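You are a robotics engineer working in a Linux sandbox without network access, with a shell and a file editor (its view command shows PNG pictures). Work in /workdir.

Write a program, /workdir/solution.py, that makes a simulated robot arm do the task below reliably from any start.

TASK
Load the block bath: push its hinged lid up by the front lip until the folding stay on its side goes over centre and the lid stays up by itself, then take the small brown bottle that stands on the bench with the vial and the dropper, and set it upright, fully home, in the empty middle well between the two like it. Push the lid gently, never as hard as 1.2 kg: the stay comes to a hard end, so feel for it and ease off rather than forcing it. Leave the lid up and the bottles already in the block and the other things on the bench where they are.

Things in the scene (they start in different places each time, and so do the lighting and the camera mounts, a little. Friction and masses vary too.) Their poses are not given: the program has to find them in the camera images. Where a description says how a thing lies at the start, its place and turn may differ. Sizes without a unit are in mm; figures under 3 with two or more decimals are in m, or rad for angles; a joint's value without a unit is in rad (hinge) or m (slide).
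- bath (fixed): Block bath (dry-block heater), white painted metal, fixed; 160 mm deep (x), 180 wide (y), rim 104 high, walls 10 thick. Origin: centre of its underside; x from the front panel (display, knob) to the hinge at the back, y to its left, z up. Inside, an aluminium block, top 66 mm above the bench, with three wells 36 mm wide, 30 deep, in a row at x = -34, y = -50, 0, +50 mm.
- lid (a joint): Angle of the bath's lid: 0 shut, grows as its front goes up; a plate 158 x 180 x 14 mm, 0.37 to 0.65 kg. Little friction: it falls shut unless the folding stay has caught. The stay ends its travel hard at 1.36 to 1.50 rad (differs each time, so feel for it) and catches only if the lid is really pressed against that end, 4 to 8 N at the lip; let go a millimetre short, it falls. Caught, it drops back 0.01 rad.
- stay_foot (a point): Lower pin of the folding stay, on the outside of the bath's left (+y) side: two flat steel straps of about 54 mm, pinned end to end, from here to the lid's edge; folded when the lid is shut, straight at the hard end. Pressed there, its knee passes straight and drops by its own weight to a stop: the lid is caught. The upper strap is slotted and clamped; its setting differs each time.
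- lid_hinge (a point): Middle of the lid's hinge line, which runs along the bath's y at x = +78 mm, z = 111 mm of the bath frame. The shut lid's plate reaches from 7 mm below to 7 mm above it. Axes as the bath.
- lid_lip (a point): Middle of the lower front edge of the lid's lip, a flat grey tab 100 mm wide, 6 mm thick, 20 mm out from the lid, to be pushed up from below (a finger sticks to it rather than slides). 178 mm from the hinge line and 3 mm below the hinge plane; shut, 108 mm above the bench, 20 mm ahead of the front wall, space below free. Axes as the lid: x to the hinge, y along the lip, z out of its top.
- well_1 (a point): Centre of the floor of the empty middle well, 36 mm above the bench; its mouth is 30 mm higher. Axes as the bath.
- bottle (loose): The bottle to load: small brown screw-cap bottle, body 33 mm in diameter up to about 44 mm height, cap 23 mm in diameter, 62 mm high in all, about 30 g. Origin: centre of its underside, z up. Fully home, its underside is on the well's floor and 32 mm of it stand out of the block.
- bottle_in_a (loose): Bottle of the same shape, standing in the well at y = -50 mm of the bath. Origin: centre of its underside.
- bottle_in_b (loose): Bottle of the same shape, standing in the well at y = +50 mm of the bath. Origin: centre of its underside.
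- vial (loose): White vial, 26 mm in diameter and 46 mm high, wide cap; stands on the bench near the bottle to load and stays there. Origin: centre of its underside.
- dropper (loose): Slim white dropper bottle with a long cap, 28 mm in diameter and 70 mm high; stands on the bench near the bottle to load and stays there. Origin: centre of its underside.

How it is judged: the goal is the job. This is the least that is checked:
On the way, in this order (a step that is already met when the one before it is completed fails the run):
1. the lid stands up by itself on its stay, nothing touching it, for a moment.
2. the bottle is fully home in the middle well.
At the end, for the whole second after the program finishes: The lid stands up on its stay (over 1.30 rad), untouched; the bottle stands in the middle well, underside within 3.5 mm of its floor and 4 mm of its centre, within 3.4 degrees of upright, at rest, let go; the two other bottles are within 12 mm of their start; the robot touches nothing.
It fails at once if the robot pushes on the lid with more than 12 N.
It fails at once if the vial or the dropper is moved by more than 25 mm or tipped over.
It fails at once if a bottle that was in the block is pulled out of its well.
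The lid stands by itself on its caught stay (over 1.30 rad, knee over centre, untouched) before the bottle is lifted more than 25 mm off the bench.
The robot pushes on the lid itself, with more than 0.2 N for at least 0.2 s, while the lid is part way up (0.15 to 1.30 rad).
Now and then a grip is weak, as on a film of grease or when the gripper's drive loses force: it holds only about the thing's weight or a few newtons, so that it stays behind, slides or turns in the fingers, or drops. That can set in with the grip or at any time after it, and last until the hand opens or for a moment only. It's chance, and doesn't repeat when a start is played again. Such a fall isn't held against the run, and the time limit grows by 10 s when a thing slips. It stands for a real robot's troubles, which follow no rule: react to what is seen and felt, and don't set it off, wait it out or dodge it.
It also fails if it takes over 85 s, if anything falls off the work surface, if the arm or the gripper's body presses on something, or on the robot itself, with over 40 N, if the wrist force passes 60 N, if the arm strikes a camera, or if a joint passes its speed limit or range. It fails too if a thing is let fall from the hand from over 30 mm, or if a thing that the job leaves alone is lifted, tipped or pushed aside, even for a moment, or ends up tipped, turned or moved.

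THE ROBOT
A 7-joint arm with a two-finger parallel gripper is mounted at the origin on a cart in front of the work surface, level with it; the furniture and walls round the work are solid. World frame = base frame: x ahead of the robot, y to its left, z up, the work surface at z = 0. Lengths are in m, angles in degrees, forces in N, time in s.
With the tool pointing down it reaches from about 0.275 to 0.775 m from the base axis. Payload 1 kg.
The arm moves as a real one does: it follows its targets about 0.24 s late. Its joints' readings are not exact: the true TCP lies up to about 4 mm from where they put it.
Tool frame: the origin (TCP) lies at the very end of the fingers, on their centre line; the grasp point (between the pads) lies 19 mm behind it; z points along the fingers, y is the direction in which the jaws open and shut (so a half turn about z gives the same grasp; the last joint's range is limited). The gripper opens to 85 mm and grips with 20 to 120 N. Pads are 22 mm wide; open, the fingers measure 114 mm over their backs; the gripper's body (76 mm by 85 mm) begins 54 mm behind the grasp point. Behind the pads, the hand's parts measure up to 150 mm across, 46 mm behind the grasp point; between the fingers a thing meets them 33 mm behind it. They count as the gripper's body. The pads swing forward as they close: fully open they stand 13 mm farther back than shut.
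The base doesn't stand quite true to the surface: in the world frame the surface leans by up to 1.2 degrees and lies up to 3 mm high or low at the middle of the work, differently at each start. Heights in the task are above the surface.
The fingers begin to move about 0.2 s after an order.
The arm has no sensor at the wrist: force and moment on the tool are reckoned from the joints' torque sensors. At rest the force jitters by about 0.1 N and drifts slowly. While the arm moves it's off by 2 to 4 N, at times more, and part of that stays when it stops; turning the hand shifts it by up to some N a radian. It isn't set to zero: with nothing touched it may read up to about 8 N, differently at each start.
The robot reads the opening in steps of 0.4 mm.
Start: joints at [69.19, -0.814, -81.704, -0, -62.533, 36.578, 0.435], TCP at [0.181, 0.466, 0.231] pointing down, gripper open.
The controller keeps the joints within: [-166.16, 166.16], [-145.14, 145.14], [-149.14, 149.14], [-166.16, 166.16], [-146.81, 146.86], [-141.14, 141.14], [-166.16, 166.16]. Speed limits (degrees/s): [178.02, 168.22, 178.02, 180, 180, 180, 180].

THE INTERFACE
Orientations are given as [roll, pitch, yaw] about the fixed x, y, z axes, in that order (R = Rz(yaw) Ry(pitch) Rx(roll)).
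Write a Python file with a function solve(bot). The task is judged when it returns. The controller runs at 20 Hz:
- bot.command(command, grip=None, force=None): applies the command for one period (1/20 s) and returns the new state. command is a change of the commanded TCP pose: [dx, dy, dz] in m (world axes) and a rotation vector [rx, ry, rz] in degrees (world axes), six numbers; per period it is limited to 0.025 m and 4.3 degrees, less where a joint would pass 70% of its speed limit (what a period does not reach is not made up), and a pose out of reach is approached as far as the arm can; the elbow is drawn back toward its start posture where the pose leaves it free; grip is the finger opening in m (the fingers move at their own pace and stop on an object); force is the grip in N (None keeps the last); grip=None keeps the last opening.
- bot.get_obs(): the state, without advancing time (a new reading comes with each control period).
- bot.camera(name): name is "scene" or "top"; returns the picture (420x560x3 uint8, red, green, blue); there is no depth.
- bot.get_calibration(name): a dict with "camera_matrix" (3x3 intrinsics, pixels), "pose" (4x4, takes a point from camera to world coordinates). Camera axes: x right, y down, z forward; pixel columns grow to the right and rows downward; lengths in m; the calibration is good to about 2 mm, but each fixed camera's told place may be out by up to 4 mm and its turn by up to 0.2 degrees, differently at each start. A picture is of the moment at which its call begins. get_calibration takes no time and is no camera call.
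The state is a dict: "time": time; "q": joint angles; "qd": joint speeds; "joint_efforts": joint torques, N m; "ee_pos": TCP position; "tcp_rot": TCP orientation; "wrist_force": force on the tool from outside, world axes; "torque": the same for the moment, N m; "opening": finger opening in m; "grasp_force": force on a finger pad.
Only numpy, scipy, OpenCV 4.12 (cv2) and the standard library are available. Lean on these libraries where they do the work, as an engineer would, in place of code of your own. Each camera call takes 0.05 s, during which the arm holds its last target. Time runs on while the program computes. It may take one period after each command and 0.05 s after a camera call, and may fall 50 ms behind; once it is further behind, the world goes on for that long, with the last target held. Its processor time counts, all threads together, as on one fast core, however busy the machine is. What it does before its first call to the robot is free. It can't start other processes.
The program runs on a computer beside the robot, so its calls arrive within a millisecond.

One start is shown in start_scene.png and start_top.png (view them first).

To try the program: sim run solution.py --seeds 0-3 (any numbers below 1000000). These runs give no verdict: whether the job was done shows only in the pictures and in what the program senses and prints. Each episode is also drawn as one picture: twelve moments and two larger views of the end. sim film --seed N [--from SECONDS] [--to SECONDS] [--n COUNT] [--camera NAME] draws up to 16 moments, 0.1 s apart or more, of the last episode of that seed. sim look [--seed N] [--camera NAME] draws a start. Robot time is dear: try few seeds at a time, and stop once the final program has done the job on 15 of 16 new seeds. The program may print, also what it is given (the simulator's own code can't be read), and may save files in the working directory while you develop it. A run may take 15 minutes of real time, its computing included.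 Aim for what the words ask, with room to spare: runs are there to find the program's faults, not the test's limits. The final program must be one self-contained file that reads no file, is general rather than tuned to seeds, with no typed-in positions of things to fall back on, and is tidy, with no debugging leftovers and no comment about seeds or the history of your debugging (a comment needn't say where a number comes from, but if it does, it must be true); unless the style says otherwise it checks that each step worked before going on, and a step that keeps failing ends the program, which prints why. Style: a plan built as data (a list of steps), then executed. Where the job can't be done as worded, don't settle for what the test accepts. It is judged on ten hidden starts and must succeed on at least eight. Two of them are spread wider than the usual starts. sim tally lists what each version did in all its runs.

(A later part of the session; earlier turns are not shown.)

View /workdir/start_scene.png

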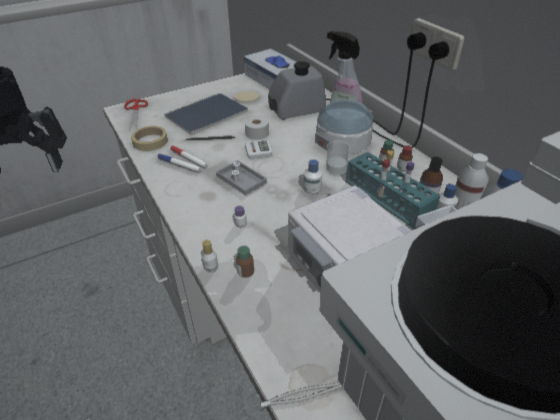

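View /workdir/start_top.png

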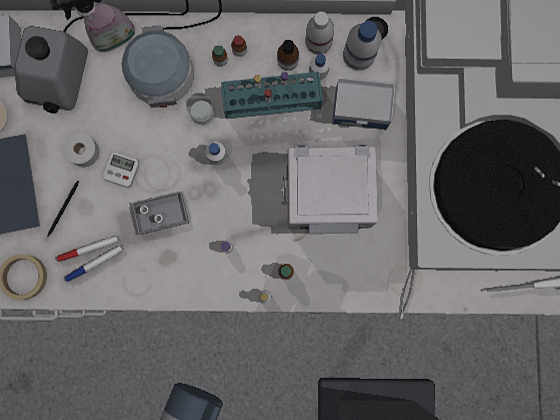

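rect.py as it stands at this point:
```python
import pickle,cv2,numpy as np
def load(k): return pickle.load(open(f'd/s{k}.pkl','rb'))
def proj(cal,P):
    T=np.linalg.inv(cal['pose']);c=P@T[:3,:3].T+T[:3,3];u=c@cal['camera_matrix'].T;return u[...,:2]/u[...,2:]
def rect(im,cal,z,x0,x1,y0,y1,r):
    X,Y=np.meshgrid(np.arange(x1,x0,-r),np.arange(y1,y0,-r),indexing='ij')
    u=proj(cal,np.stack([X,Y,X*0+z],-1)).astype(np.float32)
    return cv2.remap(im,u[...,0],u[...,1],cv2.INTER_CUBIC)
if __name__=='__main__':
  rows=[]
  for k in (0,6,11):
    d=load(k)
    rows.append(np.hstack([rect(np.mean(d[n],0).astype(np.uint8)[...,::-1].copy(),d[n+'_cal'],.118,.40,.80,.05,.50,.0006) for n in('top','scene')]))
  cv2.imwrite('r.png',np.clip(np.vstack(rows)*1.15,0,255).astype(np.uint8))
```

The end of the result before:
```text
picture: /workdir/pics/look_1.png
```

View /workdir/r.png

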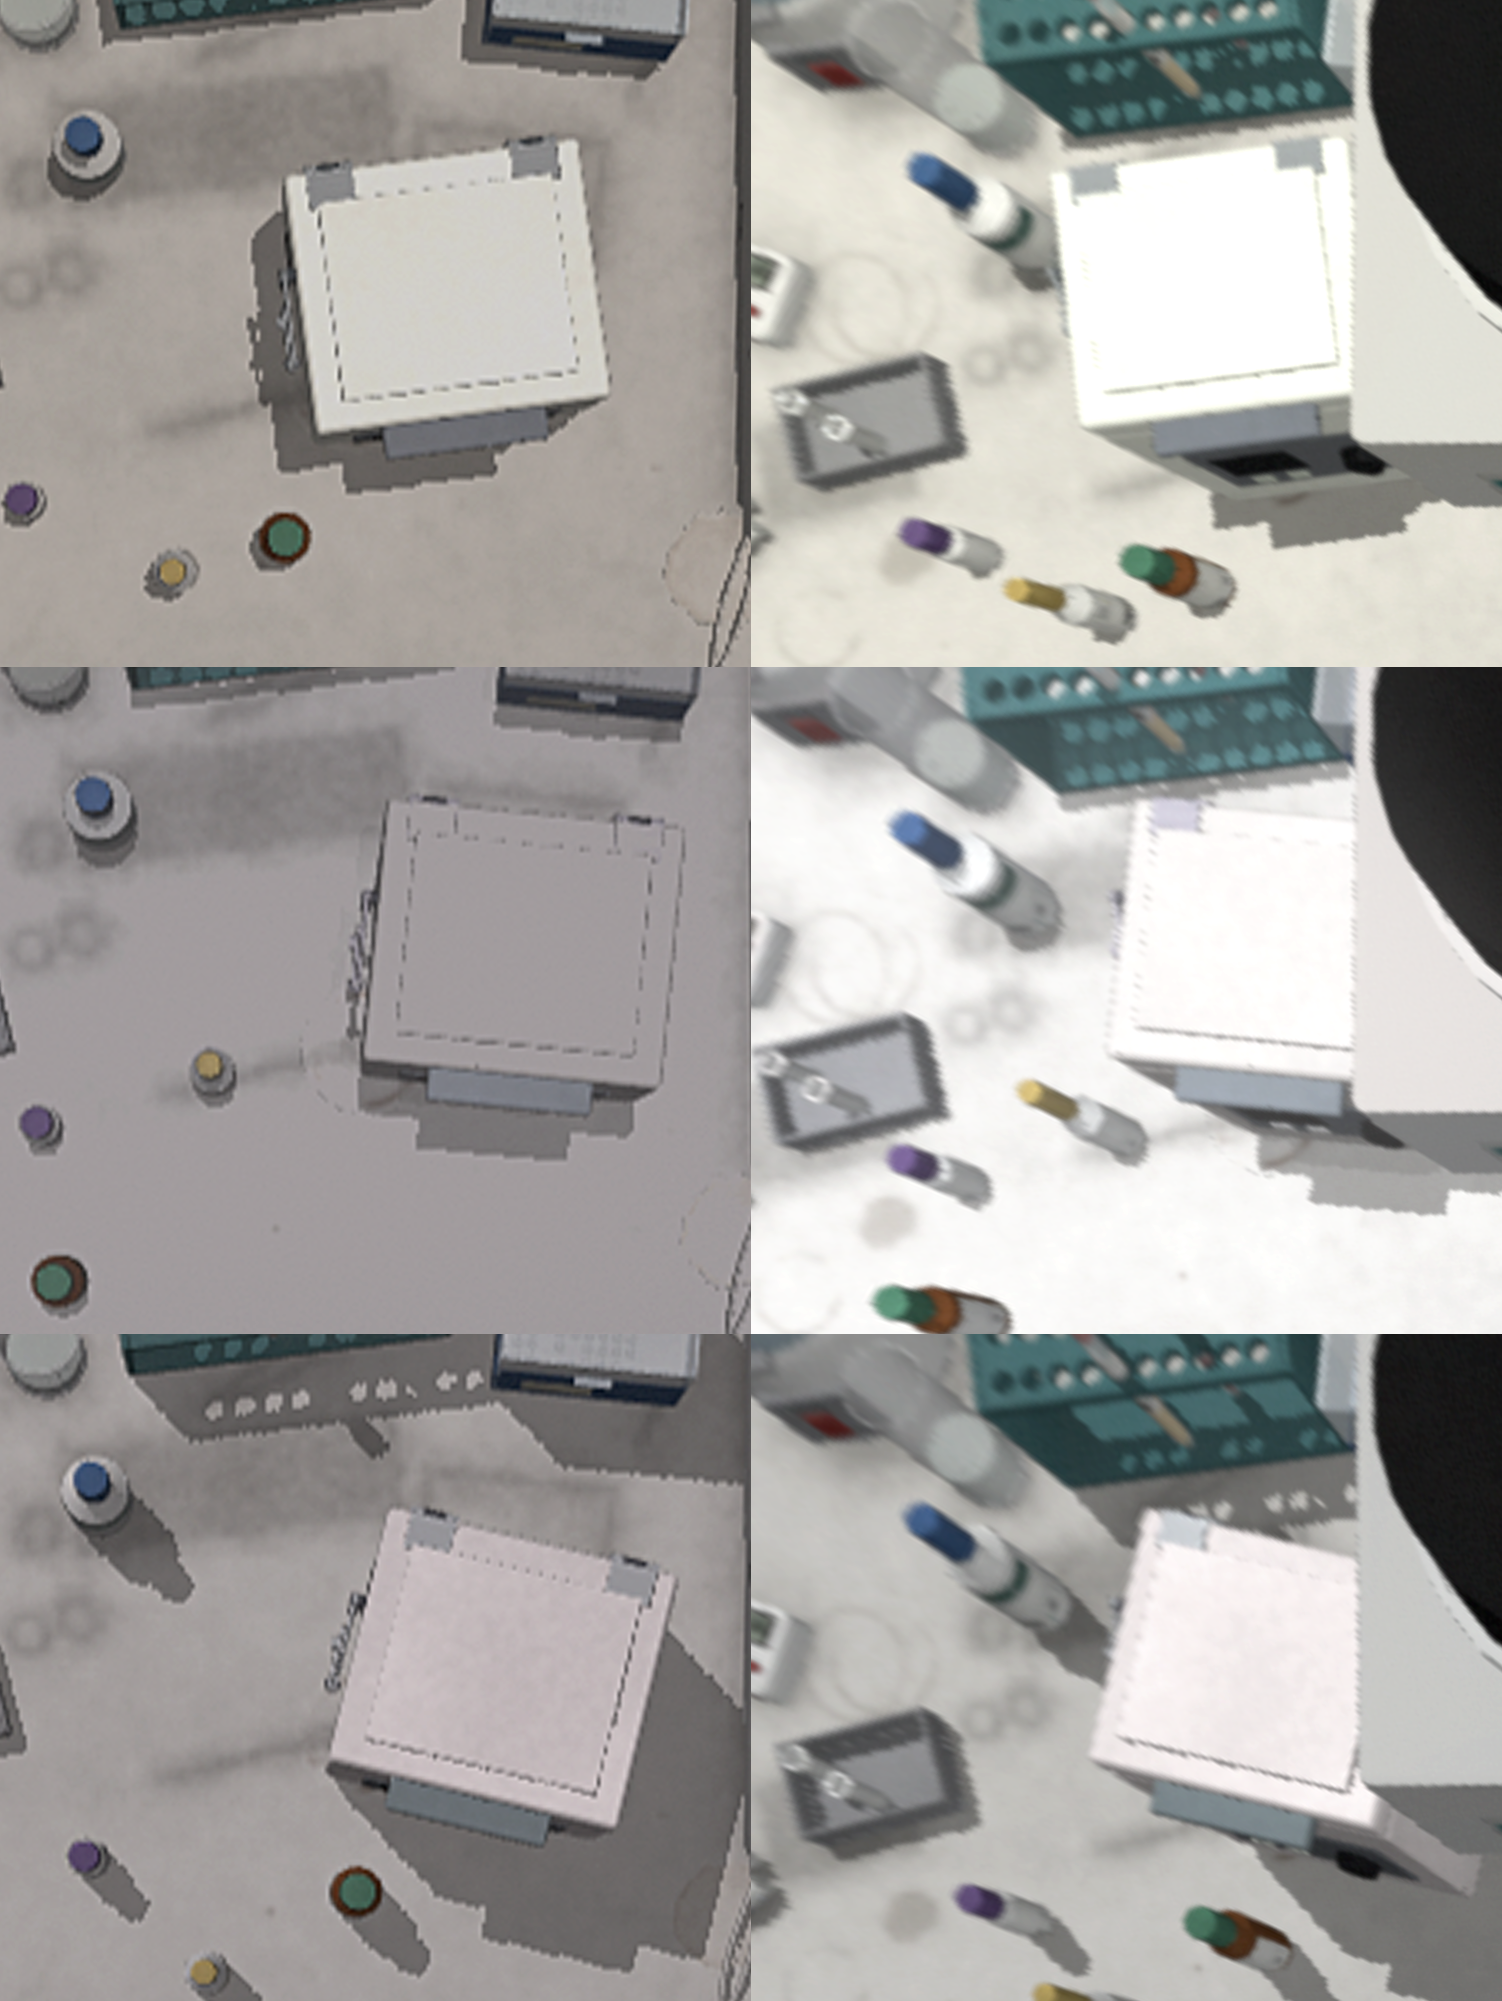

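```bash
cd /workdir; cat > vis.py <<'E'
import cv2,numpy as np,time
from rect import load,proj
def plane(im,cal,c,yaw,z,nx,ny,r):
    # rows: bath x ascending, cols: bath y ascending
    A=np.array([[-np.sin(yaw)*r,np.cos(yaw)*r],[np.cos(yaw)*r,np.sin(yaw)*r],[0,0]])
    o=np.array([c[0],c[1],z])-A@[(ny-1)/2,(nx-1)/2]
    T=np.linalg.inv(cal['pose']);H=cal['camera_matrix']@np.c_[T[:3,:3]@A,T[:3,:3]@o+T[:3,3]]
    return cv2.warpPerspective(im,H,(ny,nx),flags=cv2.INTER_LINEAR|cv2.WARP_INVERSE_MAP,borderMode=cv2.BORDER_REPLICATE)
def find(im,cal):
    r=.002;best=(-1,)
    n=111;h=55
    tx=np.zeros((n,n),np.float32);ty=tx.copy();tb=tx.copy()
    I=lambda v:int(round(v/2))+h
    for x,w in((-80,90),(78,90),(-100,50)): tx[I(x),I(-w):I(w)]=1
    for y in(-90,90): ty[I(-80):I(78),I(y)]=1
    for y in(-50,50): ty[I(-100):I(-80),I(y)]=2
    tb[I(-98):I(-84),I(-48):I(48)]=1; tb/=tb.sum(); tb[I(-74):I(-60),I(-48):I(48)]=-tb.max()
    for yaw in np.radians(np.arange(-30,31,2)):
        p=plane(im,cal,(.6,.2),yaw,.118,240,300,r);L=np.log(p+5);g=L.mean(2)
        gx=np.tanh(abs(cv2.Sobel(g,-1,0,1))/8/.03);gy=np.tanh(abs(cv2.Sobel(g,-1,1,0))/8/.03)
        e=(cv2.matchTemplate(gx-gy,tx,cv2.TM_CCORR)+cv2.matchTemplate(gy-gx,ty,cv2.TM_CCORR))/(tx.sum()+ty.sum())
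        b=cv2.matchTemplate(np.clip(L[...,2]-L[...,0],-.2,.2),tb,cv2.TM_CCORR)
        s=e+2*b
        i,j=np.unravel_index(s.argmax(),s.shape)
        if s[i,j]>best[0]:
            u=np.array([i+h-119.5,j+h-149.5])*r
            best=(s[i,j],e[i,j],b[i,j],np.array([.6,.2])+np.array([[np.cos(yaw),-np.sin(yaw)],[np.sin(yaw),np.cos(yaw)]])@u,yaw)
    return best
if __name__=='__main__':
  out=[]
  for k in range(12):
    d=load(k);im=np.mean(d['top'],0).astype(np.float32);t=time.process_time();b=find(im,d['top_cal']);print(k,np.round(b[:3],2),b[3].round(4),np.degrees(b[4]).round(),time.process_time()-t)
    out.append(plane(im,d['top_cal'],b[3],b[4],.118,481,481,.0005)[::-1,::-1,::-1])
  out=out[:11]+[np.mean(out,0)]
  cv2.imwrite('r.png',np.vstack([np.hstack(out[i:i+4]) for i in range(0,12,4)]).astype(np.uint8))
E
python3 vis.py
```

View /workdir/r.png

```text
0 [0.59 0.4  0.1 ] [0.6323 0.2358] 8.0 0.195646584
1 [0.62 0.45 0.09] [0.6444 0.1838] -14.0 0.16836076499999997
2 [0.72 0.56 0.08] [0.6022 0.1769] -2.0 0.15631773999999998
3 [0.6 0.4 0.1] [0.623 0.188] -12.0 0.14749999700000005
4 [0.59 0.52 0.04] [0.6492 0.2123] -8.0 0.147001167
5 [0.61 0.46 0.08] [0.6557 0.1974] -12.0 0.14933872700000017
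6 [0.68 0.48 0.1 ] [0.6374 0.183 ] -6.0 0.16120367200000008
7 [0.59 0.42 0.08] [0.6411 0.2202] -10.0 0.1497542479999998
8 [0.63 0.46 0.08] [0.6628 0.1818] -10.0 0.148275237
9 [ 0.43  0.47 -0.02] [0.6232 0.2267] 4.0 0.15669088999999992
10 [0.73 0.53 0.1 ] [0.6622 0.1853] 4.0 0.1637374330000001
11 [0.71 0.44 0.13] [0.6051 0.1998] -14.0 0.15402675900000018
```

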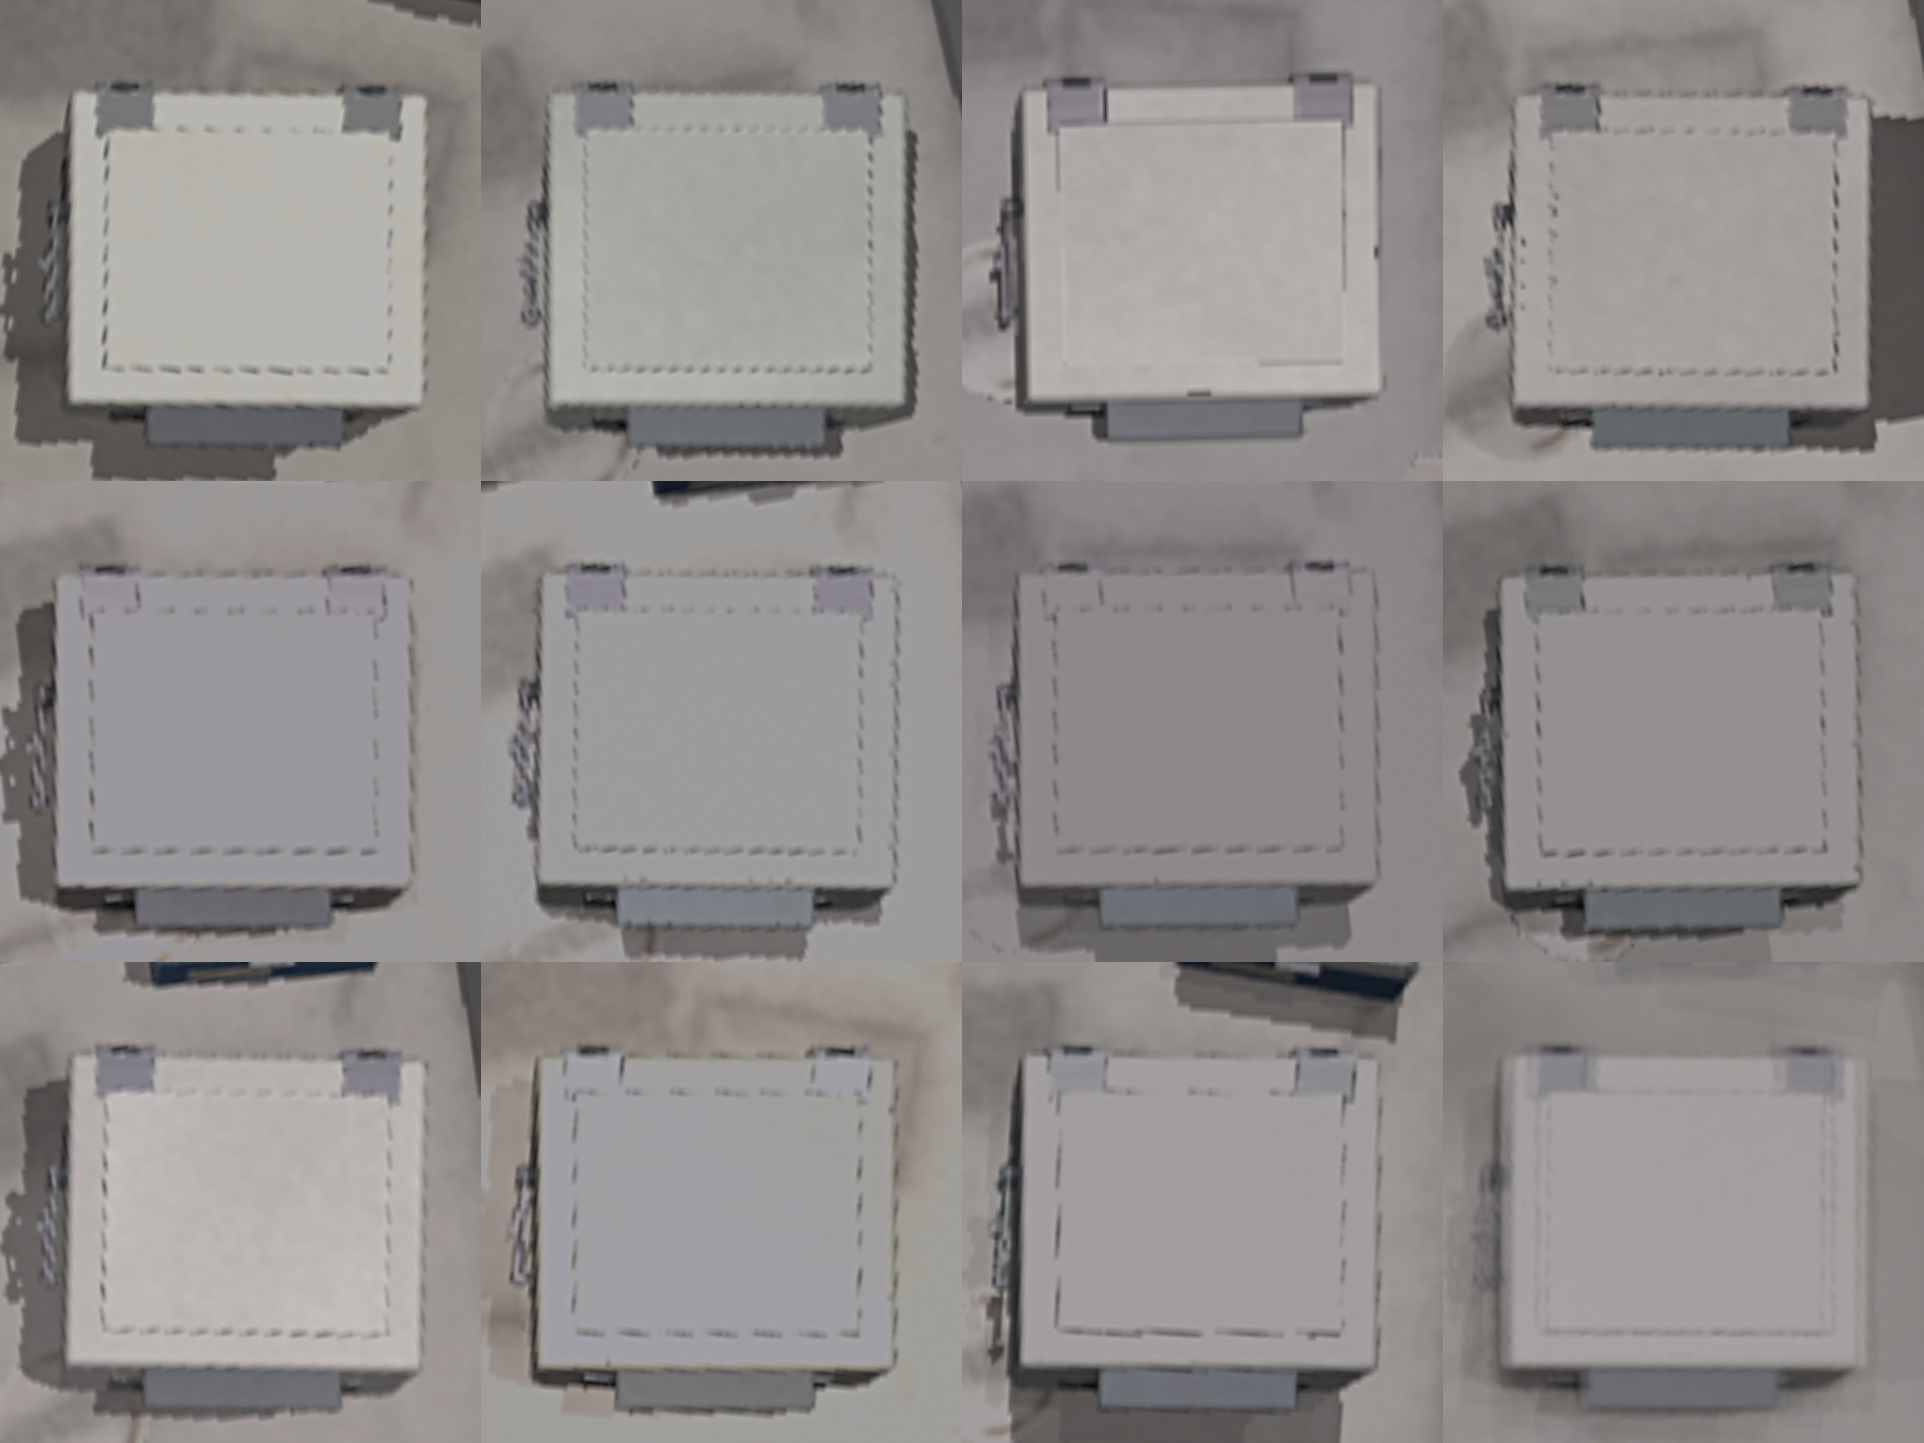

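```bash
cd /workdir; cat > head.py <<'E'
"""Load the block bath: prop its lid on the stay, then set the brown bottle in the middle well."""
from dataclasses import dataclass

import cv2
import numpy as np
from scipy import ndimage, optimize
from scipy.spatial.transform import Rotation

cv2.setNumThreads(1)

DT = 0.05
UP = np.array([0.0, 0.0, 1.0])

# Bath, in its own frame (m).
LID_TOP, LIP_TOP, LIP_UNDER, RIM, BLOCK_TOP, WELL_FLOOR = 0.118, 0.114, 0.108, 0.104, 0.066, 0.036
FRONT, HALF_WIDTH, WALL = -0.080, 0.090, 0.010
HINGE = np.array([0.078, 0.0, 0.111])
LIP_RADIUS, LIP_DROP, LIP_HALF_WIDTH, LIP_DEPTH = 0.178, 0.003, 0.050, 0.020
PANEL_INSET = 0.018                    # the line round the lid's top panel, from the lid's edge
WELL_X, WELL_PITCH = -0.034, 0.050


class StepFailed(Exception):
    """A step did not work; the message says why."""


def unit(v):
    return v / np.linalg.norm(v)


@dataclass
class Frame:
    """An upright frame: its origin in the world and its turn about z."""
    origin: np.ndarray
    yaw: float

    @property
    def axes(self):
        return Rotation.from_euler("z", self.yaw).as_matrix()

    def world(self, points):
        return np.asarray(points) @ self.axes.T + self.origin

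    def local(self, points):
        return (np.asarray(points) - self.origin) @ self.axes


# ---------------------------------------------------------------- vision

class View:
    """A picture with its calibration."""

    def __init__(self, image, calibration):
        self.image = np.asarray(image, np.float32)
        pose = np.asarray(calibration["pose"])
        self.eye = pose[:3, 3]
        self.matrix = np.asarray(calibration["camera_matrix"]) @ np.linalg.inv(pose)[:3]

    def pixel(self, points):
        h = np.asarray(points) @ self.matrix[:, :3].T + self.matrix[:, 3]
        return h[..., :2] / h[..., 2:]

    def ray(self, pixel):
        return unit(np.linalg.solve(self.matrix[:, :3], [*pixel, 1.0]))

    def point(self, pixel, z):
        ray = self.ray(pixel)
        return self.eye + ray * (z - self.eye[2]) / ray[2]

    def sample(self, layer, points):
        return ndimage.map_coordinates(layer, self.pixel(points).T[::-1], order=1, mode="nearest")

    def plan_view(self, frame, z, size, step):
        """The plane at height z round the frame's origin; rows follow its x, columns its y."""
        corner = frame.world([-step * (size - 1) / 2, -step * (size - 1) / 2, z])
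        to_world = np.vstack([np.c_[frame.axes[:, [1, 0]] * step, corner], [0, 0, 1]])
        return cv2.warpPerspective(self.image, self.matrix @ to_world, (size, size),
                                   flags=cv2.INTER_LINEAR | cv2.WARP_INVERSE_MAP,
                                   borderMode=cv2.BORDER_REPLICATE)


def rectangle(x0, x1, half_width, z, back=True):
    """Points along the sides of a level rectangle, and the sides' normals."""
    sides = [((x0, -half_width), (x0, half_width)), ((x0, -half_width), (x1, -half_width)),
             ((x0, half_width), (x1, half_width)), ((x1, -half_width), (x1, half_width))]
    points, normals = [], []
    for a, b in np.array(sides if back else sides[:3]):
        count = round(np.linalg.norm(b - a) / 0.002)
        points += [(*p, z) for p in np.linspace(a, b, count)]
        normals += [(*unit(b - a)[::-1], 0.0)] * count
    return np.array(points), np.array(normals)


def find_bath(view):
    """Frame of the shut bath, from the edges of its lid and lip, and the quality of the match."""
    lid = rectangle(FRONT, HINGE[0], HALF_WIDTH, LID_TOP)
    lip = rectangle(FRONT - LIP_DEPTH, FRONT, LIP_HALF_WIDTH, LIP_TOP, back=False)
    edges, normals = (np.vstack([a, b, b]) for a, b in zip(lid, lip))
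    panel, panel_normals = rectangle(FRONT + PANEL_INSET, HINGE[0] - PANEL_INSET,
                                     HALF_WIDTH - PANEL_INSET, LID_TOP)

    # Coarse: slide a template of oriented edges over the whole picture, turn by turn.
    step, size, half = 0.002, 541, 55
    template = np.zeros((2 * half + 1,) * 2, np.float32)
    cells = np.rint(np.vstack([edges, panel])[:, :2] / step).astype(int) + half
    across = np.vstack([normals, panel_normals])
    np.add.at(template, tuple(cells.T), (across[:, 0] - across[:, 1]) / len(cells))
    middle = view.point(np.array(view.image.shape[1::-1]) / 2, LID_TOP) * [1, 1, 0]
    guesses = []
    for yaw in np.radians(np.arange(-36, 37, 2)):
        frame = Frame(middle, yaw)
        grey = np.log(cv2.cvtColor(view.plan_view(frame, LID_TOP, size, step), cv2.COLOR_RGB2GRAY) + 5)
        along_x, along_y = (np.tanh(4 * np.abs(cv2.Sobel(grey, -1, *d))) for d in ((0, 1), (1, 0)))
        _, score, _, (col, row) = cv2.minMaxLoc(cv2.matchTemplate(along_x - along_y, template, cv2.TM_CCORR))
        offset = (np.array([row, col]) + half - (size - 1) / 2) * step
        guesses.append((score, *frame.world([*offset, 0])[:2], yaw))
    quality, *guess = max(guesses)

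    # Fine: steps in brightness at the outlines, a dark line round the panel.
    grey = np.log(view.image.mean(axis=2) + 5)

    def misfit(pose):
        frame = Frame(np.array([*pose[:2], 0.0]), pose[2])
        steps = np.subtract(*(view.sample(grey, frame.world(edges + s * normals)) for s in (-0.0012, 0.0012)))
        a, b, c = (view.sample(grey, frame.world(panel + s * panel_normals)) for s in (-0.003, 0, 0.003))
        return -np.tanh(np.abs(steps) / 0.25).sum() - np.tanh((np.minimum(a, c) - b) / 0.1).sum()

    grid = np.stack(np.meshgrid(*[(-1, 0, 1)] * 3), -1).reshape(-1, 3) * [0.002, 0.003, 0.02]
    guess = min(guess + grid, key=misfit)
    simplex = guess + np.vstack([np.zeros(3), np.diag([0.001, 0.001, 0.01])])
    pose = optimize.minimize(misfit, guess, method="Nelder-Mead", options={"initial_simplex": simplex}).x
    return Frame(np.array([*pose[:2], 0.0]), pose[2]), quality
E
cat > t1.py <<'E'
from head import *
from rect import load
import time
out=[];caps=[]
for k in range(12):
    d=load(k);v=View(np.mean(d['top'],0),d['top_cal']);t=time.process_time();f,q=find_bath(v);print(k,f.origin.round(4),np.degrees(f.yaw).round(1),round(q,2),time.process_time()-t)
    out.append(v.plan_view(f,.118,481,.0005)[::-1,::-1,::-1])
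    hsv=cv2.cvtColor(v.image/255,cv2.COLOR_RGB2HSV)
    m=((hsv[...,1]>.25)&(hsv[...,2]>.15)).astype(np.uint8)
    for nm,lo,hi in(('g',110,170),('p',245,300),('y',30,60)):
        n,l,s,c=cv2.connectedComponentsWithStats(m&(hsv[...,0]>lo)&(hsv[...,0]<hi))
        for i in range(1,n):
            if 25<s[i,4]<200: print('   ',nm,s[i,4],v.point(c[i],.06).round(3),np.median(hsv[l==i],0).round(2))
out=out[:11]+[np.mean(out,0)]
cv2.imwrite('r.png',np.vstack([np.hstack(out[i:i+4]) for i in range(0,12,4)]).astype(np.uint8))
E
python3 t1.py
```

View /workdir/r.png

```text
0 [0.6301 0.2314 0.    ] 7.4 0.34 0.349748615
    g 83 [0.946 0.45  0.06 ] [145.71   0.3    0.31]
    g 85 [0.477 0.329 0.06 ] [146.36   0.31   0.35]
    p 39 [0.891 0.307 0.06 ] [274.36   0.31   0.35]
    p 63 [0.502 0.494 0.06 ] [273.85   0.3    0.35]
    y 54 [0.883 0.365 0.06 ] [40.82  0.45  0.49]
    y 48 [0.456 0.4   0.06 ] [41.22  0.45  0.52]
1 [0.6408 0.1812 0.    ] -14.1 0.39 0.32274622499999994
    g 44 [0.964 0.679 0.06 ] [148.44   0.37   0.17]
    g 91 [0.954 0.445 0.06 ] [150.     0.31   0.3 ]
    g 87 [0.447 0.453 0.06 ] [150.53   0.31   0.36]
    p 43 [0.898 0.3   0.06 ] [270.21   0.33   0.34]
    p 62 [0.448 0.339 0.06 ] [269.49   0.32   0.36]
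    y 49 [0.891 0.359 0.06 ] [41.92  0.43  0.47]
    y 51 [0.586 0.386 0.06 ] [42.    0.42  0.52]
2 [0.6022 0.1772 0.    ] -0.5 0.54 0.330805357
    g 83 [0.951 0.444 0.06 ] [152.45   0.3    0.3 ]
    g 87 [0.483 0.422 0.06 ] [152.95   0.31   0.37]
    p 41 [0.894 0.299 0.06 ] [268.83   0.33   0.33]
    p 63 [0.461 0.483 0.06 ] [268.24   0.33   0.39]
    y 49 [0.887 0.358 0.06 ] [41.03  0.43  0.48]
    y 48 [0.556 0.424 0.06 ] [41.43  0.43  0.54]
3 [0.6183 0.1843 0.    ] -12.5 0.37 0.32058459299999975
    g 80 [0.956 0.447 0.06 ] [148.68   0.31   0.3 ]
    g 86 [0.482 0.49  0.06 ] [148.98   0.31   0.35]
    p 37 [0.898 0.302 0.06 ] [271.26   0.33   0.33]
    p 61 [0.531 0.451 0.06 ] [270.72   0.32   0.35]
    y 46 [0.891 0.361 0.06 ] [41.63  0.44  0.48]
    y 47 [0.47  0.367 0.06 ] [41.54  0.44  0.52]
4 [0.6468 0.2155 0.    ] -8.1 0.4 0.32483568500000004
    g 69 [0.949 0.444 0.06 ] [153.33   0.31   0.28]
    g 85 [0.5   0.443 0.06 ] [147.84   0.31   0.4 ]
    p 36 [0.893 0.301 0.06 ] [272.71   0.34   0.35]
    p 62 [0.425 0.386 0.06 ] [272.89   0.32   0.41]
    y 45 [0.885 0.359 0.06 ] [40.67  0.45  0.51]
    y 45 [0.561 0.372 0.06 ] [41.67  0.45  0.59]
5 [0.6536 0.1992 0.    ] -12.7 0.38 0.31293247999999974
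    g 80 [0.945 0.446 0.06 ] [151.4    0.32   0.29]
    g 93 [0.478 0.41  0.06 ] [150.68   0.32   0.41]
    p 39 [0.889 0.302 0.06 ] [270.     0.33   0.4 ]
    p 64 [0.522 0.449 0.06 ] [269.06   0.33   0.41]
    y 48 [0.882 0.361 0.06 ] [42.05  0.44  0.52]
    y 49 [0.435 0.335 0.06 ] [42.33  0.44  0.6 ]
6 [0.6358 0.1849 0.    ] -5.5 0.43 0.308889679
    g 77 [0.43  0.475 0.06 ] [152.68   0.27   0.36]
    p 35 [0.897 0.302 0.06 ] [266.8    0.32   0.37]
    p 58 [0.53  0.486 0.06 ] [267.3    0.28   0.39]
    y 41 [0.89 0.36 0.06] [41.28  0.39  0.44]
    y 45 [0.566 0.378 0.06 ] [40.79  0.37  0.53]
7 [0.6379 0.2218 0.    ] -9.2 0.34 0.32006852200000013
    g 80 [0.955 0.447 0.06 ] [149.33   0.31   0.26]
    g 93 [0.433 0.285 0.06 ] [151.11   0.32   0.35]
    p 40 [0.897 0.302 0.06 ] [269.3    0.35   0.33]
    p 64 [0.524 0.414 0.06 ] [268.47   0.33   0.36]
    y 47 [0.89  0.361 0.06 ] [42.    0.43  0.46]
    y 50 [0.468 0.438 0.06 ] [42.04  0.43  0.51]
8 [0.6593 0.1792 0.    ] -10.8 0.37 0.333017989
    g 73 [0.97  0.662 0.06 ] [148.85   0.38   0.2 ]
    g 87 [0.949 0.447 0.06 ] [150.     0.29   0.33]
    p 43 [0.893 0.303 0.06 ] [271.71   0.33   0.37]
    p 44 [0.476 0.366 0.06 ] [2.7203e+02 2.6000e-01 4.1000e-01]
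    y 51 [0.887 0.361 0.06 ] [40.34  0.43  0.5 ]
    y 45 [0.571 0.442 0.06 ] [39.91  0.4   0.57]
9 [0.6188 0.2284 0.    ] 3.6 0.36 0.3231351239999998
    g 76 [0.949 0.445 0.06 ] [155.3    0.32   0.29]
    g 88 [0.482 0.424 0.06 ] [144.9    0.31   0.41]
    p 39 [0.894 0.301 0.06 ] [277.01   0.33   0.35]
    p 63 [0.569 0.413 0.06 ] [276.8    0.31   0.41]
    y 50 [0.886 0.359 0.06 ] [39.89  0.46  0.5 ]
    y 53 [0.515 0.473 0.06 ] [40.52  0.46  0.6 ]
10 [0.6594 0.1858 0.    ] 3.6 0.44 0.31549717099999963
    g 75 [0.954 0.447 0.06 ] [148.99   0.31   0.29]
    g 82 [0.445 0.369 0.06 ] [150.12   0.32   0.39]
    p 36 [0.9   0.304 0.06 ] [270.43   0.34   0.37]
    p 58 [0.452 0.311 0.06 ] [270.     0.32   0.39]
    y 49 [0.892 0.362 0.06 ] [42.19  0.44  0.5 ]
    y 49 [0.475 0.495 0.06 ] [41.89  0.44  0.56]
11 [0.6008 0.1986 0.    ] -14.0 0.42 0.32123395299999924
    g 77 [0.944 0.446 0.06 ] [150.97   0.31   0.3 ]
    g 86 [0.467 0.283 0.06 ] [151.53   0.31   0.34]
    p 37 [0.889 0.302 0.06 ] [269.49   0.34   0.35]
    p 66 [0.49  0.455 0.06 ] [269.24   0.33   0.35]
    y 53 [0.88 0.36 0.06] [41.25  0.43  0.46]
    y 48 [0.417 0.38  0.06 ] [41.32  0.43  0.5 ]
```

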